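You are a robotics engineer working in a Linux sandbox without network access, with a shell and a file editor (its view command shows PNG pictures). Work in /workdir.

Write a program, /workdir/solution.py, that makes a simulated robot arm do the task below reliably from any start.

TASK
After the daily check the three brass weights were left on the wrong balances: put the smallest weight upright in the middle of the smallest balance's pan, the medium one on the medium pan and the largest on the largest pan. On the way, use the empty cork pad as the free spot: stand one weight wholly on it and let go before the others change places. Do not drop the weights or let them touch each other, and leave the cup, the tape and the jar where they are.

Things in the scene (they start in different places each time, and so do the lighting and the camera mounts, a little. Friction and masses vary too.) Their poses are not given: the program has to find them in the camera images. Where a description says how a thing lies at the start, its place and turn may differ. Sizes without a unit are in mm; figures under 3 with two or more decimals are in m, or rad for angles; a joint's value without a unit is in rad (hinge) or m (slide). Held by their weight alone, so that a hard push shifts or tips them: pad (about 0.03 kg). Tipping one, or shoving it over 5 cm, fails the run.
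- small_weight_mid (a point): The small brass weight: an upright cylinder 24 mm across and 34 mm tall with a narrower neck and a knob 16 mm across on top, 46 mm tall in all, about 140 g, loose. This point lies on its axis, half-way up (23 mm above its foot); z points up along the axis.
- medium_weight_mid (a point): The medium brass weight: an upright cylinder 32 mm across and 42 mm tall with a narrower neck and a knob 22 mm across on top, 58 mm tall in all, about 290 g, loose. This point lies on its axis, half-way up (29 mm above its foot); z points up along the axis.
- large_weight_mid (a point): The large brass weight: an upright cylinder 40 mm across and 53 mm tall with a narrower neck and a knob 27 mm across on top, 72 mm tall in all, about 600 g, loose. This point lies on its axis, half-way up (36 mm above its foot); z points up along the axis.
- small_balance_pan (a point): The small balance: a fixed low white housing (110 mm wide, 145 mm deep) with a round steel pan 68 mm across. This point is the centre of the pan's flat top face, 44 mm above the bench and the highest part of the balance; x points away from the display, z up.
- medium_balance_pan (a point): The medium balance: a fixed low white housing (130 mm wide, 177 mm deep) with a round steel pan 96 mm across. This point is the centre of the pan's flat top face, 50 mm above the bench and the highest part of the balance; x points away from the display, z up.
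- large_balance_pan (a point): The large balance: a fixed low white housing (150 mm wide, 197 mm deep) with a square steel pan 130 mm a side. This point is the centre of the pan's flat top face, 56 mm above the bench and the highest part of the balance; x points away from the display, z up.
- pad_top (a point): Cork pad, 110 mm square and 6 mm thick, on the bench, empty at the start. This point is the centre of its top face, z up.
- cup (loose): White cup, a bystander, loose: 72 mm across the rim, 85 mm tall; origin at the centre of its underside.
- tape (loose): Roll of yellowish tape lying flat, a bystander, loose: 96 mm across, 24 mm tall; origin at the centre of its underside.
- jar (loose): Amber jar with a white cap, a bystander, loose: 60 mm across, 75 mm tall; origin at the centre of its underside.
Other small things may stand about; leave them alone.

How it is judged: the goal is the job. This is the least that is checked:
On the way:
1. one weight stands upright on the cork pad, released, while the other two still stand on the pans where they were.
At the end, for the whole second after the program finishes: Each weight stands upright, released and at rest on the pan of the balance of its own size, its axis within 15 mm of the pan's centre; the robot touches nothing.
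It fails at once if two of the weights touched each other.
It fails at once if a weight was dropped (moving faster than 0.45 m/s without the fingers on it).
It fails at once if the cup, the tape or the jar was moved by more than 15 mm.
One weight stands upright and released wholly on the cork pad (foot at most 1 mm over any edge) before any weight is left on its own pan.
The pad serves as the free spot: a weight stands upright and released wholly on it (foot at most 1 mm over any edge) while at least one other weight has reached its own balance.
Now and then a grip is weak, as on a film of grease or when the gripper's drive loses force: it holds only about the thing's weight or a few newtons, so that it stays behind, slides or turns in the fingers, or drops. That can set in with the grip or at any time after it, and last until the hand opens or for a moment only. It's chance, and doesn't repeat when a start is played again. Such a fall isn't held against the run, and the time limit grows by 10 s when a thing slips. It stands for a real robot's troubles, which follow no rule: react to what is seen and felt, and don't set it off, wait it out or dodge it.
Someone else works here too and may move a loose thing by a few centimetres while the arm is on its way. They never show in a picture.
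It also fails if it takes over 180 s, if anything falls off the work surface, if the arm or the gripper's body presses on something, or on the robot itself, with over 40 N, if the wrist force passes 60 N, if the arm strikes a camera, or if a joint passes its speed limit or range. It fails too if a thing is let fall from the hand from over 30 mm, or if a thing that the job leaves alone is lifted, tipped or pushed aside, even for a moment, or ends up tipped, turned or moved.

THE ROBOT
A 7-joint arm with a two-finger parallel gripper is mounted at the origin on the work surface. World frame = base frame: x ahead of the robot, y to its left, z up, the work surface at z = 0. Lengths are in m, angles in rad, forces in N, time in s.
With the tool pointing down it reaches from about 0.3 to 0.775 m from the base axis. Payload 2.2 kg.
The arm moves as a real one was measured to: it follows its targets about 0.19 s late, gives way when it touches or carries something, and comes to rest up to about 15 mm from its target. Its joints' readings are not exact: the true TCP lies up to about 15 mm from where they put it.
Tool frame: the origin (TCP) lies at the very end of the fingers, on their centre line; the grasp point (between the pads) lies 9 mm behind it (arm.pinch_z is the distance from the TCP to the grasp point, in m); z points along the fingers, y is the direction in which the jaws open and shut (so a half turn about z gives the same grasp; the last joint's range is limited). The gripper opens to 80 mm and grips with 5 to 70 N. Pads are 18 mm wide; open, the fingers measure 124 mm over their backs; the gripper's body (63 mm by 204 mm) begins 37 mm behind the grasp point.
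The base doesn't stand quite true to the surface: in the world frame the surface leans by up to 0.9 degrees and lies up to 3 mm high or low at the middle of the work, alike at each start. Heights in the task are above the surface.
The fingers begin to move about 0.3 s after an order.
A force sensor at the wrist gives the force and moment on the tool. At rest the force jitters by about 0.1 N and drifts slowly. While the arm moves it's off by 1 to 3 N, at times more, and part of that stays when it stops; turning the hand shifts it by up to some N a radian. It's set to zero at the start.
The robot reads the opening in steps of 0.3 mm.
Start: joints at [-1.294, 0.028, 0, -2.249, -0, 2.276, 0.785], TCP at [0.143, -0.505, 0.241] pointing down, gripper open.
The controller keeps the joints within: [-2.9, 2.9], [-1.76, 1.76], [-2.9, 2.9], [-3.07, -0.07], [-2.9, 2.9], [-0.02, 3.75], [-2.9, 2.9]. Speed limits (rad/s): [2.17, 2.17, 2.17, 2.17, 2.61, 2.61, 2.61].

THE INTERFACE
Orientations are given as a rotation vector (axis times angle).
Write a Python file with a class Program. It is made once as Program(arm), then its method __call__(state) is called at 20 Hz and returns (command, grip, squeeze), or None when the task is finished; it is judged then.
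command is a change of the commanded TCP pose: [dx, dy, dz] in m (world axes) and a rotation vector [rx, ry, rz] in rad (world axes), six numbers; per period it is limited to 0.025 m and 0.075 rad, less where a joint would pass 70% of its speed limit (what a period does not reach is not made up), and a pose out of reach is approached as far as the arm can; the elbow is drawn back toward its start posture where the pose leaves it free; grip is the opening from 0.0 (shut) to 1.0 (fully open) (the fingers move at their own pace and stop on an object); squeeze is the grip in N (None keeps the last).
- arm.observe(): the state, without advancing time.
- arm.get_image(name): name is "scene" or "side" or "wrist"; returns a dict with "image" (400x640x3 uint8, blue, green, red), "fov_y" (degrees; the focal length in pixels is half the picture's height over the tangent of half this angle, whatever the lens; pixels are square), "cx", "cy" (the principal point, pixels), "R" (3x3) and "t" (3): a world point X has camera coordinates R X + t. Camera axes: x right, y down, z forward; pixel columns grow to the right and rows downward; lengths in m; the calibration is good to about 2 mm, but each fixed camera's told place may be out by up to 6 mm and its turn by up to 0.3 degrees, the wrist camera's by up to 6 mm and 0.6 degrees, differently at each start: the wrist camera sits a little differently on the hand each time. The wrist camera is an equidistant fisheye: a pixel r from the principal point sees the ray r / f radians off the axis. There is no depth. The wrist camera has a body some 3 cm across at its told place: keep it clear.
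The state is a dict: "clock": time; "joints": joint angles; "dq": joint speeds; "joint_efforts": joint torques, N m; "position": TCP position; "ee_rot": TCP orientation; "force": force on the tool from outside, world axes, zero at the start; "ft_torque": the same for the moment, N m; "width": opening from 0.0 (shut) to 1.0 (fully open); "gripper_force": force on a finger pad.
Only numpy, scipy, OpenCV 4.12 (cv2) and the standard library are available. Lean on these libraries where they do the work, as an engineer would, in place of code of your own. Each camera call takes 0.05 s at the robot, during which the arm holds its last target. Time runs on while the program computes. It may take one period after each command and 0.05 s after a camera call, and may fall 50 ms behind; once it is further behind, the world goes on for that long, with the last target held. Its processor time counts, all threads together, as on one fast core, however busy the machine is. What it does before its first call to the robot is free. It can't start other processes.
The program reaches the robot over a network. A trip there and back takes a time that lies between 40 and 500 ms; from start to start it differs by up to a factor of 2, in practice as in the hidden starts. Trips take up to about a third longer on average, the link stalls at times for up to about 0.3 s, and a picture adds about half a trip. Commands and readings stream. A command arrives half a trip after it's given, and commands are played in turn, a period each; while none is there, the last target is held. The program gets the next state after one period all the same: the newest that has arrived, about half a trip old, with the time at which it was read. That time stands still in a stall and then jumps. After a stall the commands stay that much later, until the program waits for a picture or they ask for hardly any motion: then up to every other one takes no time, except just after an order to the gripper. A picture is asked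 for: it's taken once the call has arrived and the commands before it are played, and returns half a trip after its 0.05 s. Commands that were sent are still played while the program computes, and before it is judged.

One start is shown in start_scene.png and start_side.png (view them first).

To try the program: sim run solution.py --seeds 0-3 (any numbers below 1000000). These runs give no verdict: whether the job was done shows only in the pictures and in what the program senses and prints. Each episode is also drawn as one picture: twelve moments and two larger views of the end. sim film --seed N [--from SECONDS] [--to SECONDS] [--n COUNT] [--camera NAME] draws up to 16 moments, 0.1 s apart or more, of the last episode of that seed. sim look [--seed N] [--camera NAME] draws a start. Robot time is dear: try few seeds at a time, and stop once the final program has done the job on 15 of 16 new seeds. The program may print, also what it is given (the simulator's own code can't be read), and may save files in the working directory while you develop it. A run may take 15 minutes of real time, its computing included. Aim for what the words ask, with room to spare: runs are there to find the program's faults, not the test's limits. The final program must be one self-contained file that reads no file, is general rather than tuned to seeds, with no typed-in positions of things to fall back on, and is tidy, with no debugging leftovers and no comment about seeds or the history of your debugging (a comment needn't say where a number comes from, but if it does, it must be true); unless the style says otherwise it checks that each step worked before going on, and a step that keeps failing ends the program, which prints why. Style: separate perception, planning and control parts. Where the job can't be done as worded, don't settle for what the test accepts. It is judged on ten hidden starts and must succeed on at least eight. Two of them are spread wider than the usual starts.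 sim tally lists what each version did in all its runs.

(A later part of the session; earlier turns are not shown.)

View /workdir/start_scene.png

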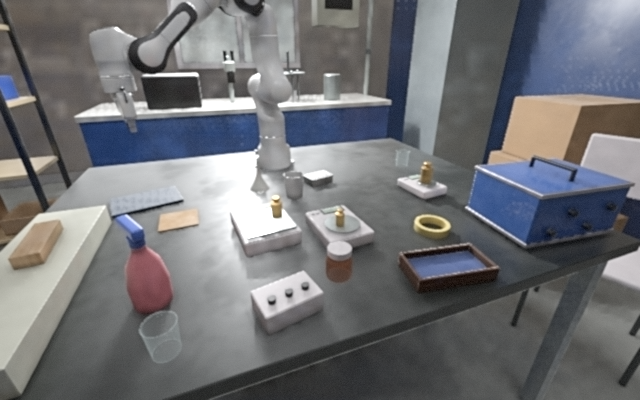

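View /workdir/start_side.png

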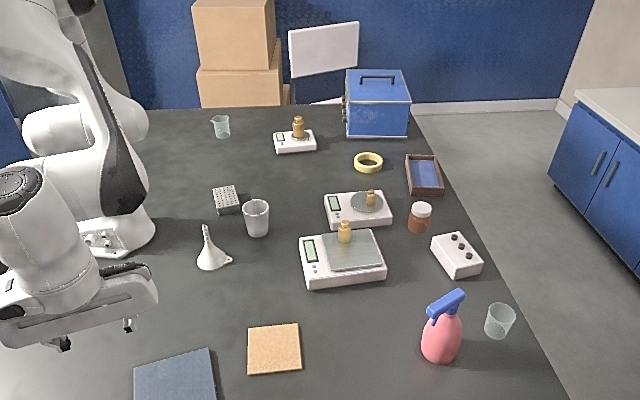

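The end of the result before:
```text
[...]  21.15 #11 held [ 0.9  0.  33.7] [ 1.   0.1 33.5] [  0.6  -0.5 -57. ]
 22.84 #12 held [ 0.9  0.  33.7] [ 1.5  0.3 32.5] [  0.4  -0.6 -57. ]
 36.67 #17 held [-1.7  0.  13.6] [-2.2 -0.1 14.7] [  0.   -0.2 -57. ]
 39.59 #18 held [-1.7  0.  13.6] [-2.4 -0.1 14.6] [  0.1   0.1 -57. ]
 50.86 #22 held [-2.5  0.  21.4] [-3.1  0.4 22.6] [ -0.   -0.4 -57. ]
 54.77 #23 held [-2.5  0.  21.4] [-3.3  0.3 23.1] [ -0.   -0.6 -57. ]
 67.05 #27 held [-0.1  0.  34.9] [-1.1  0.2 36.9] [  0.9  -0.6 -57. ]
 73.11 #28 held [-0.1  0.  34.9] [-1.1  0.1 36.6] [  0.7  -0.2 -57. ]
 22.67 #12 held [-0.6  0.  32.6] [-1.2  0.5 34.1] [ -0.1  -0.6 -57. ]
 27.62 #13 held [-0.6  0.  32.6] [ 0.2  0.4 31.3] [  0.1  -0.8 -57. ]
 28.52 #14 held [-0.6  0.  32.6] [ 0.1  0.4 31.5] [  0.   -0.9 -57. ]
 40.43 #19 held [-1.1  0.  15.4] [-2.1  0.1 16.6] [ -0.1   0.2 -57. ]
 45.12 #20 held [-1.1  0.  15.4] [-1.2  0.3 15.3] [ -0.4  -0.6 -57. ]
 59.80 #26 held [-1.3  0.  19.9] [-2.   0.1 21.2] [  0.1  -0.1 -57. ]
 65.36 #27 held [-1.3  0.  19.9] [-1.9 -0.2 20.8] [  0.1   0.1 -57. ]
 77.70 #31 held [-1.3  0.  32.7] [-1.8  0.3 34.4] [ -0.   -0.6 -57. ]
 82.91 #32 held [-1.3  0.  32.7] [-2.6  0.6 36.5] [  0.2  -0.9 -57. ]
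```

```bash
cd /workdir; for t in 4614 8156; do cp dev/data/r_$t.pkl dev/data/r_x${t:1}.pkl; done; sim run dev/dbg.py --seeds 106-107
```

```text
seed 106: ran (94.32 s, 5.73 s of it while the program computed)
  peaks (forces smoothed over 0.04 s; joint_speed as a share of its limit): {'wrist_N': 7.37, 'joint_speed': 0.5}
  printed:
    [ 27.7 s] the large weight stands 2.0 mm from the centre of the pad
    [ 49.1 s] the small weight stands 5.0 mm from the centre of its pan
    [ 67.5 s] the medium weight stands 4.1 mm from the centre of its pan
    [ 88.1 s] the large weight stands 3.0 mm from the centre of its pan
    [ 90.0 s] the medium weight stands 4.3 mm from the centre of its pan
    [ 92.8 s] the small weight stands 5.2 mm from the centre of its pan
    [ 92.8 s] done: each weight stands in the middle of its own pan
    tag 4614 delay 0.38 mount [ 0.7  0.3 -0.1]
seed 107: ran (94.24 s, 4.26 s of it while the program computed)
  peaks (forces smoothed over 0.04 s; joint_speed as a share of its limit): {'wrist_N': 6.33, 'joint_speed': 0.52}
  printed:
    [ 28.4 s] the large weight stands 2.4 mm from the centre of the pad
    [ 50.1 s] the small weight stands 2.4 mm from the centre of its pan
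    [ 67.5 s] the medium weight stands 3.0 mm from the centre of its pan
    [ 88.0 s] the large weight stands 3.3 mm from the centre of its pan
    [ 89.9 s] the medium weight stands 3.2 mm from the centre of its pan
    [ 92.8 s] the small weight stands 4.4 mm from the centre of its pan
    [ 92.8 s] done: each weight stands in the middle of its own pan
    tag 8156 delay 0.41 mount [ 1.9  0.2 -4.3]
seed 106 drawn, picture: /workdir/pics/film_36_106.png
seed 107 drawn, picture: /workdir/pics/film_36_107.png
2 run
```

```bash
cd /workdir; md5sum solution.py; sim run solution.py --seeds 200-207
```

```text
b0fb8c44a8b6492180e8c8a01d1d50c4  solution.py
seed 200: ran (95.93 s, 4.15 s of it while the program computed)
  peaks (forces smoothed over 0.04 s; joint_speed as a share of its limit): {'wrist_N': 6.47, 'joint_speed': 0.35}
  printed:
    [ 29.1 s] the large weight stands 2.0 mm from the centre of the pad
    [ 48.9 s] the small weight stands 1.1 mm from the centre of its pan
    [ 70.9 s] the medium weight stands 1.2 mm from the centre of its pan
    [ 77.5 s] large weight: the squeeze is weak, gripping again
    [ 90.0 s] the large weight stands 1.4 mm from the centre of its pan
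    [ 92.6 s] the small weight stands 1.2 mm from the centre of its pan
    [ 94.4 s] the medium weight stands 1.2 mm from the centre of its pan
    [ 94.4 s] done: each weight stands in the middle of its own pan
seed 201: ran (94.96 s, 7.76 s of it while the program computed)
  peaks (forces smoothed over 0.04 s; joint_speed as a share of its limit): {'wrist_N': 7.2, 'joint_speed': 0.4}
  printed:
    [ 30.2 s] the large weight stands 1.7 mm from the centre of the pad
    [ 49.9 s] the small weight stands 0.8 mm from the centre of its pan
    [ 69.6 s] the medium weight stands 2.5 mm from the centre of its pan
    [ 89.0 s] the large weight stands 3.8 mm from the centre of its pan
    [ 90.9 s] the medium weight stands 2.9 mm from the centre of its pan
    [ 92.9 s] the small weight stands 1.3 mm from the centre of its pan
    [ 92.9 s] done: each weight stands in the middle of its own pan
seed 202: ran (112.02 s, 6.66 s of it while the program computed)
  peaks (forces smoothed over 0.04 s; joint_speed as a share of its limit): {'wrist_N': 5.95, 'joint_speed': 0.42}
  printed:
    [ 33.0 s] the large weight stands 1.6 mm from the centre of the pad
    [ 51.2 s] the small weight stands 3.2 mm from the centre of its pan
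    [ 73.3 s] the medium weight stands 2.8 mm from the centre of its pan
    [ 81.8 s] large weight: it has shifted in the fingers
    [ 81.8 s] large weight: it does not follow the hand
    [ 86.9 s] large weight: it has to be gripped anew
    [105.9 s] the large weight stands 4.1 mm from the centre of its pan
    [108.6 s] the medium weight stands 3.3 mm from the centre of its pan
    [110.5 s] the small weight stands 3.9 mm from the centre of its pan
    [110.5 s] done: each weight stands in the middle of its own pan
seed 203: ran (100.99 s, 5.48 s of it while the program computed)
  peaks (forces smoothed over 0.04 s; joint_speed as a share of its limit): {'wrist_N': 7.5, 'joint_speed': 0.35}; upsets: ['pad was moved 23 mm at 21.1 s']
  printed:
    [ 34.0 s] the large weight stands 1.6 mm from the centre of the pad
    [ 55.5 s] the small weight stands 2.3 mm from the centre of its pan
    [ 76.9 s] the medium weight stands 1.4 mm from the centre of its pan
    [ 95.0 s] the large weight stands 3.4 mm from the centre of its pan
    [ 97.4 s] the small weight stands 3.1 mm from the centre of its pan
    [ 99.5 s] the medium weight stands 1.0 mm from the centre of its pan
    [ 99.5 s] done: each weight stands in the middle of its own pan
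seed 204: ran (101.5 s, 6.12 s of it while the program computed)
  peaks (forces smoothed over 0.04 s; joint_speed as a share of its limit): {'wrist_N': 6.09, 'joint_speed': 0.58}
  printed:
    [ 36.8 s] the large weight stands 1.2 mm from the centre of the pad
    [ 56.1 s] the small weight stands 2.5 mm from the centre of its pan
    [ 75.0 s] the medium weight stands 2.2 mm from the centre of its pan
    [ 94.9 s] the large weight stands 2.0 mm from the centre of its pan
    [ 96.7 s] the medium weight stands 2.2 mm from the centre of its pan
    [100.0 s] the small weight stands 4.4 mm from the centre of its pan
    [100.0 s] done: each weight stands in the middle of its own pan
seed 205: ran (100.7 s, 6.03 s of it while the program computed)
  peaks (forces smoothed over 0.04 s; joint_speed as a share of its limit): {'wrist_N': 5.83, 'joint_speed': 0.58}; upsets: ['pad was moved 21 mm at 20.7 s']
  printed:
    [ 29.9 s] the large weight stands 1.4 mm from the centre of the pad
    [ 50.0 s] the small weight stands 2.9 mm from the centre of its pan
    [ 76.1 s] the medium weight stands 1.6 mm from the centre of its pan
    [ 94.4 s] the large weight stands 4.1 mm from the centre of its pan
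    [ 97.5 s] the small weight stands 3.2 mm from the centre of its pan
    [ 99.2 s] the medium weight stands 1.9 mm from the centre of its pan
    [ 99.2 s] done: each weight stands in the middle of its own pan
seed 206: ran (110.32 s, 6.51 s of it while the program computed)
  peaks (forces smoothed over 0.04 s; joint_speed as a share of its limit): {'wrist_N': 7.51, 'joint_speed': 0.6}; upsets: ['pad was moved 22 mm at 29.8 s']
  printed:
    [ 39.1 s] the large weight stands 0.6 mm from the centre of the pad
    [ 58.7 s] the small weight stands 1.1 mm from the centre of its pan
    [ 67.6 s] medium weight: the squeeze has become weak
    [ 71.6 s] medium weight: it has to be gripped anew
    [ 87.8 s] the medium weight stands 4.3 mm from the centre of its pan
    [104.7 s] the large weight stands 1.9 mm from the centre of its pan
    [106.8 s] the medium weight stands 5.4 mm from the centre of its pan
    [108.9 s] the small weight stands 0.4 mm from the centre of its pan
    [108.9 s] done: each weight stands in the middle of its own pan
seed 207: ran (115.51 s, 11.93 s of it while the program computed)
  peaks (forces smoothed over 0.04 s; joint_speed as a share of its limit): {'wrist_N': 6.12, 'joint_speed': 0.5}; upsets: ['pad was moved 16 mm at 29.7 s']
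  printed:
    [ 39.9 s] the large weight stands 3.2 mm from the centre of the pad
    [ 64.5 s] the small weight stands 1.9 mm from the centre of its pan
    [ 73.2 s] medium weight: the squeeze is weak, gripping again
    [ 86.4 s] the medium weight stands 4.1 mm from the centre of its pan
    [108.5 s] the large weight stands 3.0 mm from the centre of its pan
    [111.0 s] the small weight stands 2.8 mm from the centre of its pan
    [113.6 s] the medium weight stands 4.1 mm from the centre of its pan
    [113.6 s] done: each weight stands in the middle of its own pan
seed 200 drawn, picture: /workdir/pics/film_44_200.png
seed 201 drawn, picture: /workdir/pics/film_44_201.png
seed 202 drawn, picture: /workdir/pics/film_44_202.png
seed 203 drawn, picture: /workdir/pics/film_44_203.png
seed 204 drawn, picture: /workdir/pics/film_44_204.png
seed 205 drawn, picture: /workdir/pics/film_44_205.png
seed 206 drawn, picture: /workdir/pics/film_44_206.png
seed 207 drawn, picture: /workdir/pics/film_44_207.png
8 run
```

```bash
cd /workdir; sim run solution.py --seeds 208-215; python3 -c "
import cv2,numpy as np
im=[cv2.resize(cv2.imread('pics/film_44_%d.png'%s)[675:],None,fx=.8,fy=.8,interpolation=cv2.INTER_AREA) for s in range(200,208)]
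cv2.imwrite('dev/a.png',np.vstack([np.hstack(im[i:i+2]) for i in range(0,8,2)]))"
```

View /workdir/dev/a.png

```text
seed 208: ran (99.05 s, 5.93 s of it while the program computed)
  peaks (forces smoothed over 0.04 s; joint_speed as a share of its limit): {'wrist_N': 6.68, 'joint_speed': 0.59}
  printed:
    [ 36.3 s] the large weight stands 2.8 mm from the centre of the pad
    [ 54.0 s] the small weight stands 3.7 mm from the centre of its pan
    [ 73.9 s] the medium weight stands 4.4 mm from the centre of its pan
    [ 93.5 s] the large weight stands 3.7 mm from the centre of its pan
    [ 95.8 s] the small weight stands 4.0 mm from the centre of its pan
    [ 97.6 s] the medium weight stands 4.4 mm from the centre of its pan
    [ 97.6 s] done: each weight stands in the middle of its own pan
seed 209: ran (138.97 s, 16.53 s of it while the program computed)
  peaks (forces smoothed over 0.04 s; joint_speed as a share of its limit): {'wrist_N': 7.28, 'joint_speed': 0.59}
  printed:
    [ 39.8 s] the large weight stands 3.7 mm from the centre of the pad
    [ 50.1 s] small weight: the squeeze is weak, gripping again
    [ 52.2 s] small weight: the squeeze has become weak
    [ 57.0 s] small weight: it has to be gripped anew
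    [ 84.5 s] the small weight stands 0.4 mm from the centre of its pan
    [109.8 s] the medium weight stands 2.5 mm from the centre of its pan
    [130.9 s] the large weight stands 3.2 mm from the centre of its pan
    [133.6 s] the small weight stands 0.8 mm from the centre of its pan
    [137.1 s] the medium weight stands 0.5 mm from the centre of its pan
    [137.1 s] done: each weight stands in the middle of its own pan
seed 210: ran (110.92 s, 6.29 s of it while the program computed)
  peaks (forces smoothed over 0.04 s; joint_speed as a share of its limit): {'wrist_N': 5.79, 'joint_speed': 0.48}; upsets: ['pad was moved 23 mm at 27.8 s']
  printed:
    [ 39.0 s] the large weight stands 3.3 mm from the centre of the pad
    [ 49.6 s] small weight: the squeeze is weak, gripping again
    [ 61.5 s] the small weight stands 1.8 mm from the centre of its pan
    [ 83.1 s] the medium weight stands 1.9 mm from the centre of its pan
    [104.9 s] the large weight stands 3.5 mm from the centre of its pan
    [107.2 s] the small weight stands 3.9 mm from the centre of its pan
    [109.4 s] the medium weight stands 1.6 mm from the centre of its pan
    [109.4 s] done: each weight stands in the middle of its own pan
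seed 211: ran (108.51 s, 7.13 s of it while the program computed)
  peaks (forces smoothed over 0.04 s; joint_speed as a share of its limit): {'wrist_N': 6.32, 'joint_speed': 0.48}; upsets: ['pad was moved 22 mm at 27.4 s']
  printed:
    [ 37.1 s] the large weight stands 1.7 mm from the centre of the pad
    [ 60.5 s] the small weight stands 2.7 mm from the centre of its pan
    [ 79.7 s] the medium weight stands 3.9 mm from the centre of its pan
    [102.6 s] the large weight stands 1.5 mm from the centre of its pan
    [104.3 s] the medium weight stands 3.9 mm from the centre of its pan
    [106.8 s] the small weight stands 2.7 mm from the centre of its pan
    [106.8 s] done: each weight stands in the middle of its own pan
seed 212: ran (107.14 s, 5.38 s of it while the program computed)
  peaks (forces smoothed over 0.04 s; joint_speed as a share of its limit): {'wrist_N': 7.14, 'joint_speed': 0.48}
  printed:
    [ 35.2 s] the large weight stands 1.2 mm from the centre of the pad
    [ 57.9 s] the small weight stands 2.1 mm from the centre of its pan
    [ 77.8 s] the medium weight stands 2.8 mm from the centre of its pan
    [100.6 s] the large weight stands 3.9 mm from the centre of its pan
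    [102.8 s] the small weight stands 2.9 mm from the centre of its pan
    [105.6 s] the medium weight stands 0.9 mm from the centre of its pan
    [105.6 s] done: each weight stands in the middle of its own pan
seed 213: ran (103.3 s, 4.72 s of it while the program computed)
  peaks (forces smoothed over 0.04 s; joint_speed as a share of its limit): {'wrist_N': 6.44, 'joint_speed': 0.4}
  printed:
    [ 29.5 s] the large weight stands 1.6 mm from the centre of the pad
    [ 52.9 s] the small weight stands 2.0 mm from the centre of its pan
    [ 76.2 s] the medium weight stands 1.9 mm from the centre of its pan
    [ 96.0 s] the large weight stands 3.5 mm from the centre of its pan
    [ 97.8 s] the medium weight stands 2.5 mm from the centre of its pan
    [101.8 s] the small weight stands 4.9 mm from the centre of its pan
    [101.8 s] done: each weight stands in the middle of its own pan
seed 214: ran (93.59 s, 4.51 s of it while the program computed)
  peaks (forces smoothed over 0.04 s; joint_speed as a share of its limit): {'wrist_N': 7.24, 'joint_speed': 0.5}; upsets: ['pad was moved 24 mm at 22.5 s']
  printed:
    [ 32.4 s] the large weight stands 1.1 mm from the centre of the pad
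    [ 50.2 s] the small weight stands 4.4 mm from the centre of its pan
    [ 70.0 s] the medium weight stands 2.3 mm from the centre of its pan
    [ 87.9 s] the large weight stands 5.2 mm from the centre of its pan
    [ 89.8 s] the small weight stands 4.6 mm from the centre of its pan
    [ 92.1 s] the medium weight stands 2.4 mm from the centre of its pan
    [ 92.1 s] done: each weight stands in the middle of its own pan
seed 215: ran (93.57 s, 5.57 s of it while the program computed)
  peaks (forces smoothed over 0.04 s; joint_speed as a share of its limit): {'wrist_N': 7.49, 'joint_speed': 0.51}; upsets: ['pad was moved 25 mm at 21.9 s']
  printed:
    [ 33.0 s] the large weight stands 1.0 mm from the centre of the pad
    [ 51.7 s] the small weight stands 4.9 mm from the centre of its pan
    [ 69.1 s] the medium weight stands 4.4 mm from the centre of its pan
    [ 87.3 s] the large weight stands 2.6 mm from the centre of its pan
    [ 89.3 s] the medium weight stands 4.7 mm from the centre of its pan
    [ 91.6 s] the small weight stands 4.5 mm from the centre of its pan
    [ 91.6 s] done: each weight stands in the middle of its own pan
seed 208 drawn, picture: /workdir/pics/film_52_208.png
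seed 209 drawn, picture: /workdir/pics/film_52_209.png
seed 210 drawn, picture: /workdir/pics/film_52_210.png
seed 211 drawn, picture: /workdir/pics/film_52_211.png
seed 212 drawn, picture: /workdir/pics/film_52_212.png
seed 213 drawn, picture: /workdir/pics/film_52_213.png
seed 214 drawn, picture: /workdir/pics/film_52_214.png
seed 215 drawn, picture: /workdir/pics/film_52_215.png
8 run
```

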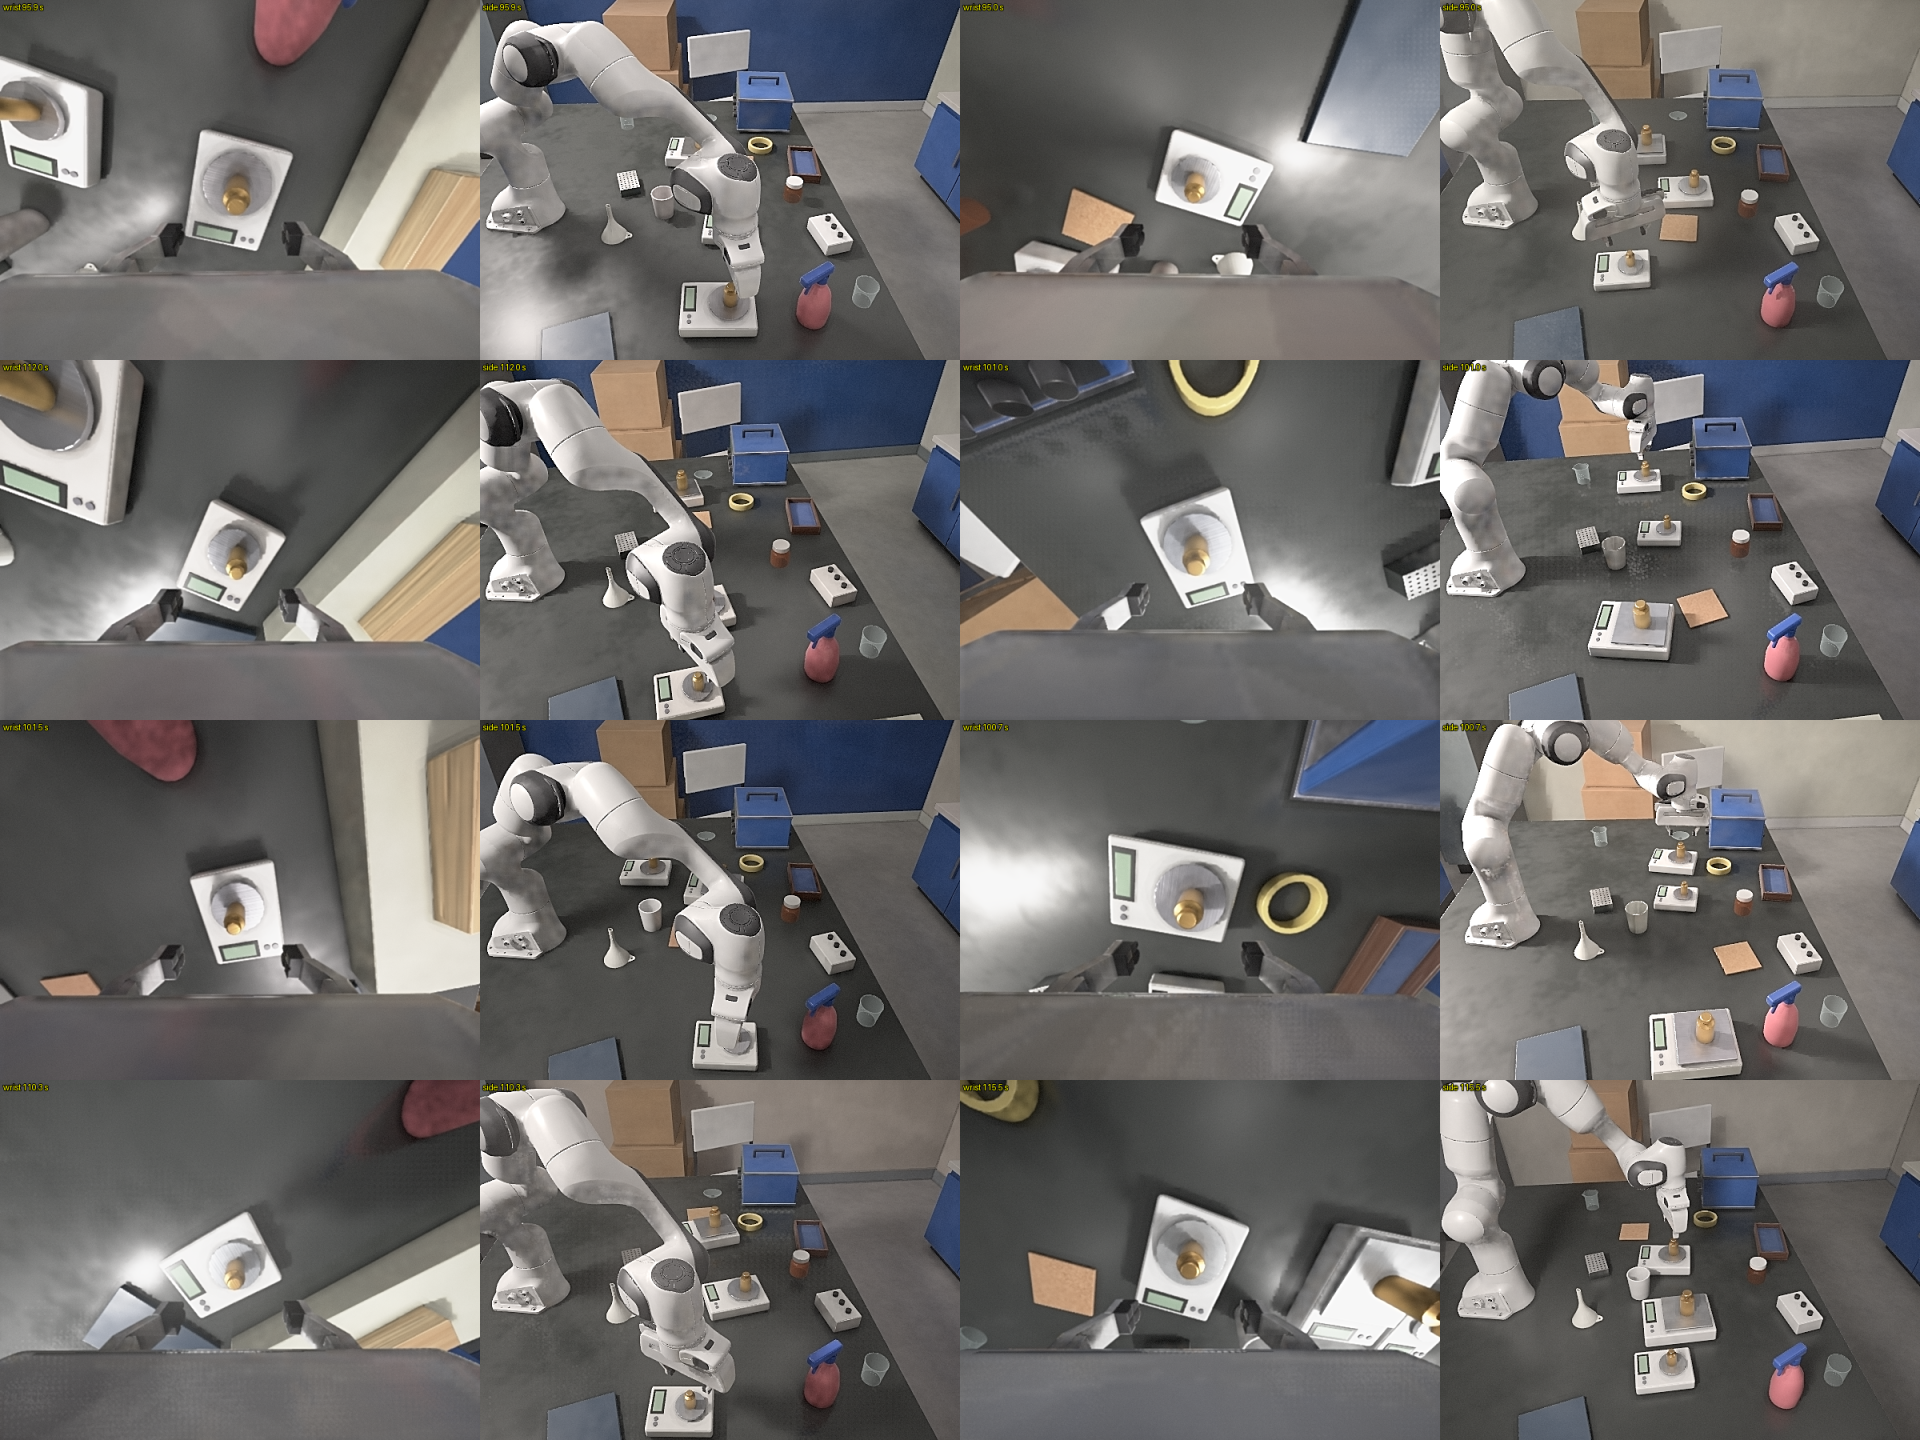

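```bash
cd /workdir; python3 -c "
import cv2,numpy as np
im=[cv2.resize(cv2.imread('pics/film_52_%d.png'%s)[675:],None,fx=.8,fy=.8,interpolation=cv2.INTER_AREA) for s in range(208,216)]
cv2.imwrite('dev/a.png',np.vstack([np.hstack(im[i:i+2]) for i in range(0,8,2)]))"; sim tally; md5sum solution.py; grep -niE "seed|debug|open\(\"|pickle|TODO" solution.py; grep -n "print(" solution.py; awk 'length>120' solution.py | wc -l
```

View /workdir/dev/a.png

```text
versions 1-3: 5 runs
version 4, dev/dbg.py: 6 runs, on seeds 2-7; peak wrist force 7 N, highest fall 0 mm, largest shift of a thing to be left alone 0 mm
version 5, dev/dropA.py: 1 runs, on seeds 5; peak wrist force 22 N, highest fall 59 mm, largest shift of a thing to be left alone 13 mm
version 6, dev/dropB.py: 1 runs, on seeds 1; peak wrist force 42 N, highest fall 31 mm, largest shift of a thing to be left alone 0 mm
version 7, dev/dropA.py: 2 runs, on seeds 1,5; peak wrist force 7 N, highest fall 56 mm, largest shift of a thing to be left alone 0 mm
version 8, dev/dropA.py: 1 runs, on seeds 1; peak wrist force 7 N, highest fall 47 mm, largest shift of a thing to be left alone 0 mm
version 9, dev/weak.py: 1 runs, on seeds 7; peak wrist force 7 N, highest fall 0 mm, largest shift of a thing to be left alone 0 mm
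version 10, dev/weak.py: 1 runs, on seeds 7; peak wrist force 7 N, highest fall 0 mm, largest shift of a thing to be left alone 0 mm
version 11, dev/dbg.py: 4 runs, on seeds 8-11; peak wrist force 8 N, highest fall 0 mm, largest shift of a thing to be left alone 0 mm
version 12, solution.py: 10 runs, on seeds 100-109; peak wrist force 8 N, highest fall 0 mm, largest shift of a thing to be left alone 0 mm
version 13, dev/dbg.py: 2 runs, on seeds 106-107; peak wrist force 7 N, highest fall 0 mm, largest shift of a thing to be left alone 0 mm
version 14, dev/dbg.py: 2 runs, on seeds 106-107; peak wrist force 7 N, highest fall 0 mm, largest shift of a thing to be left alone 0 mm
version 15, solution.py as it stands: 16 runs, on seeds 200-215; peak wrist force 8 N, highest fall 0 mm, largest shift of a thing to be left alone 0 mm
b0fb8c44a8b6492180e8c8a01d1d50c4  solution.py
1249:        print(f"[{self.hand.clock:5.1f} s] {message}")
0
```

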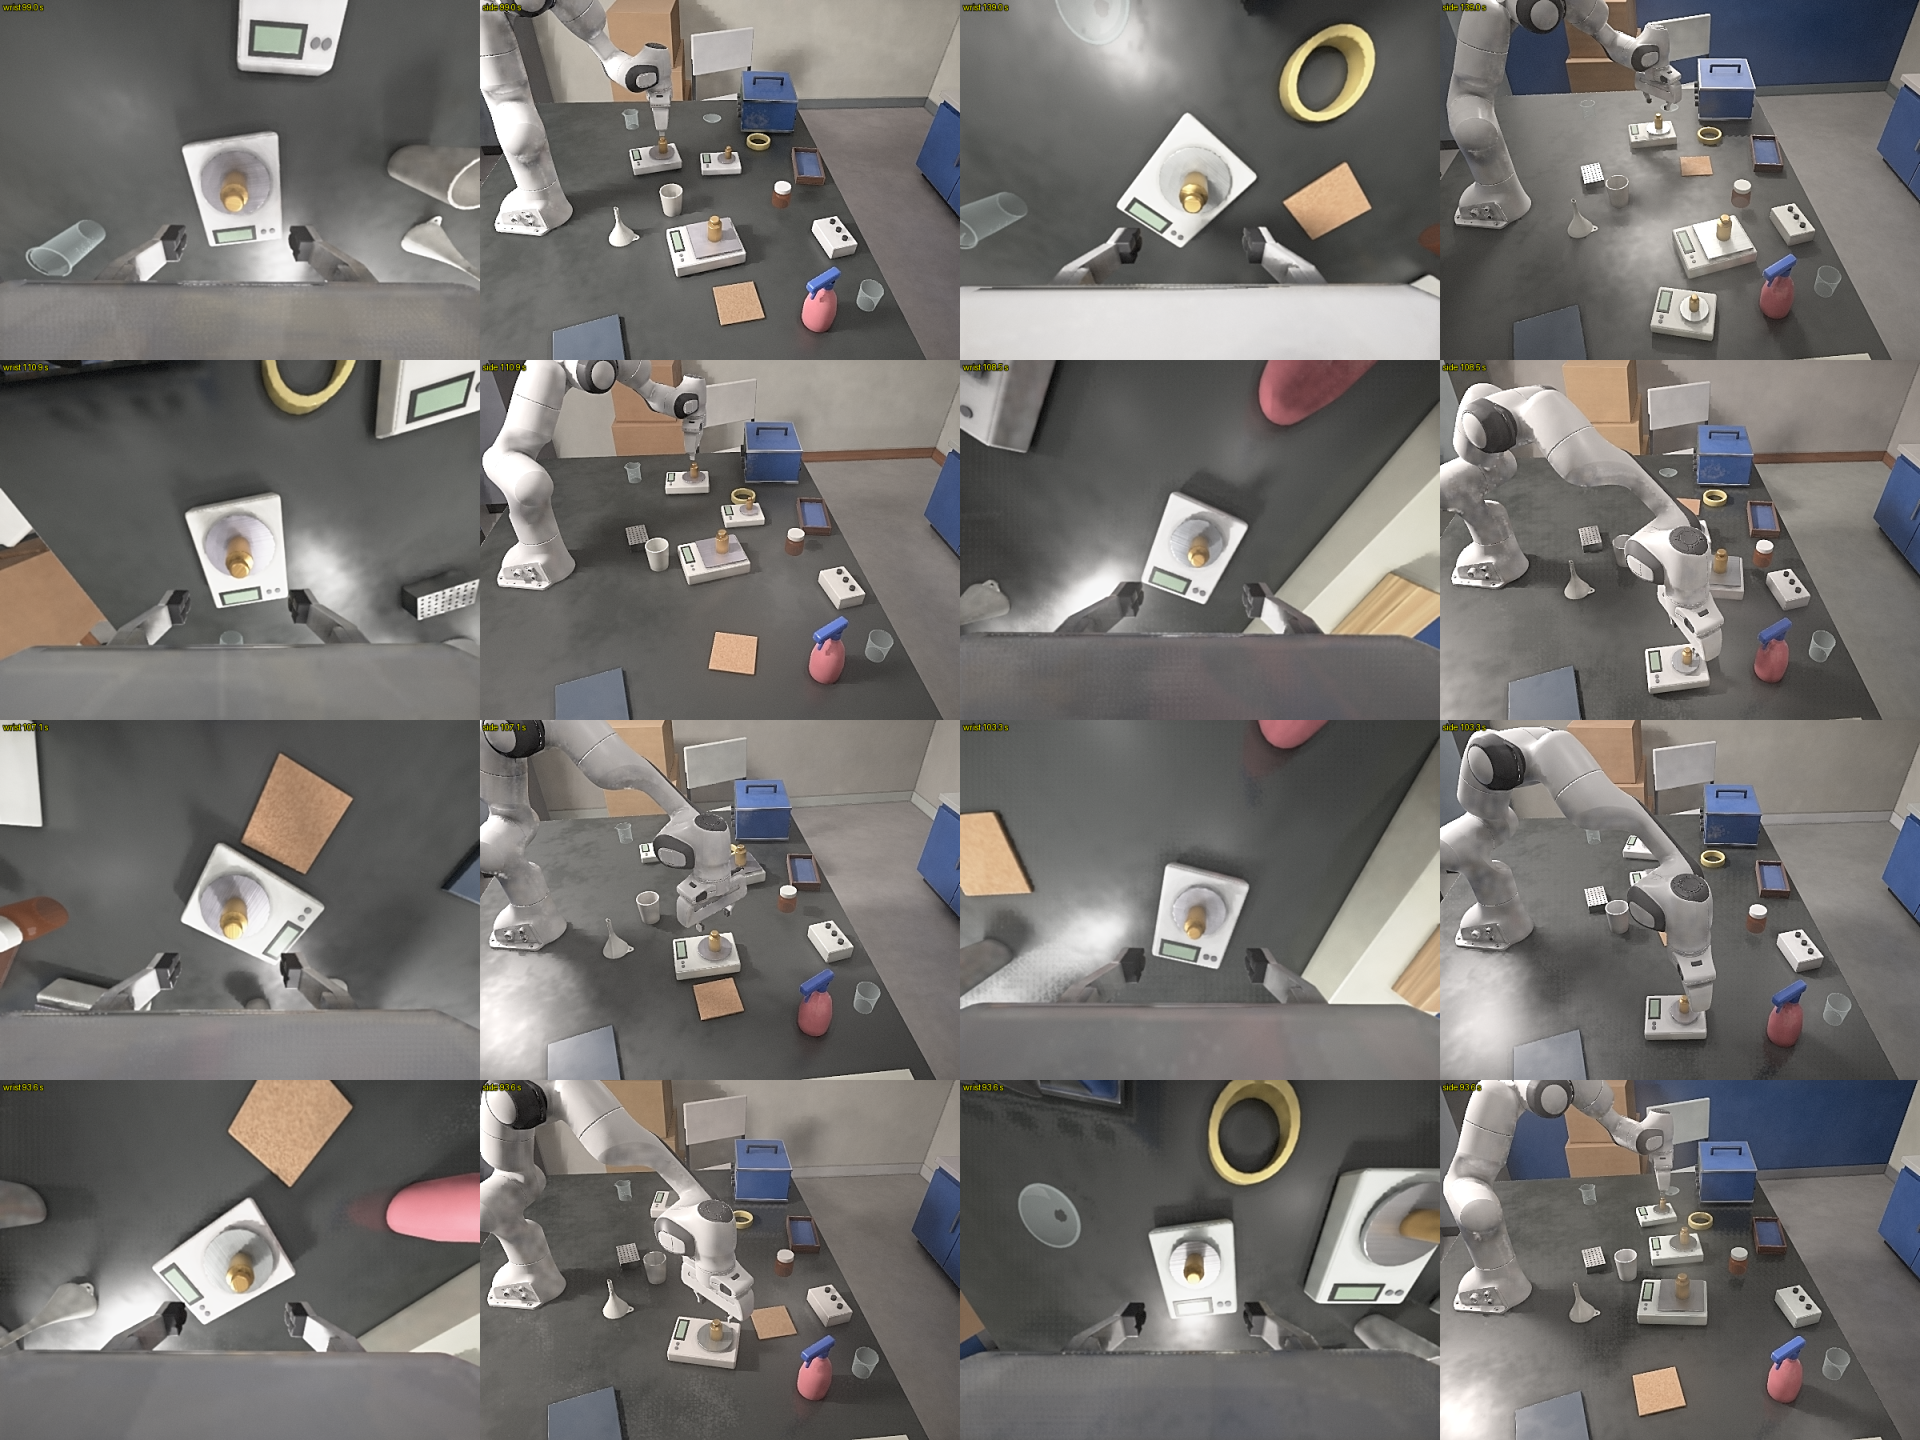

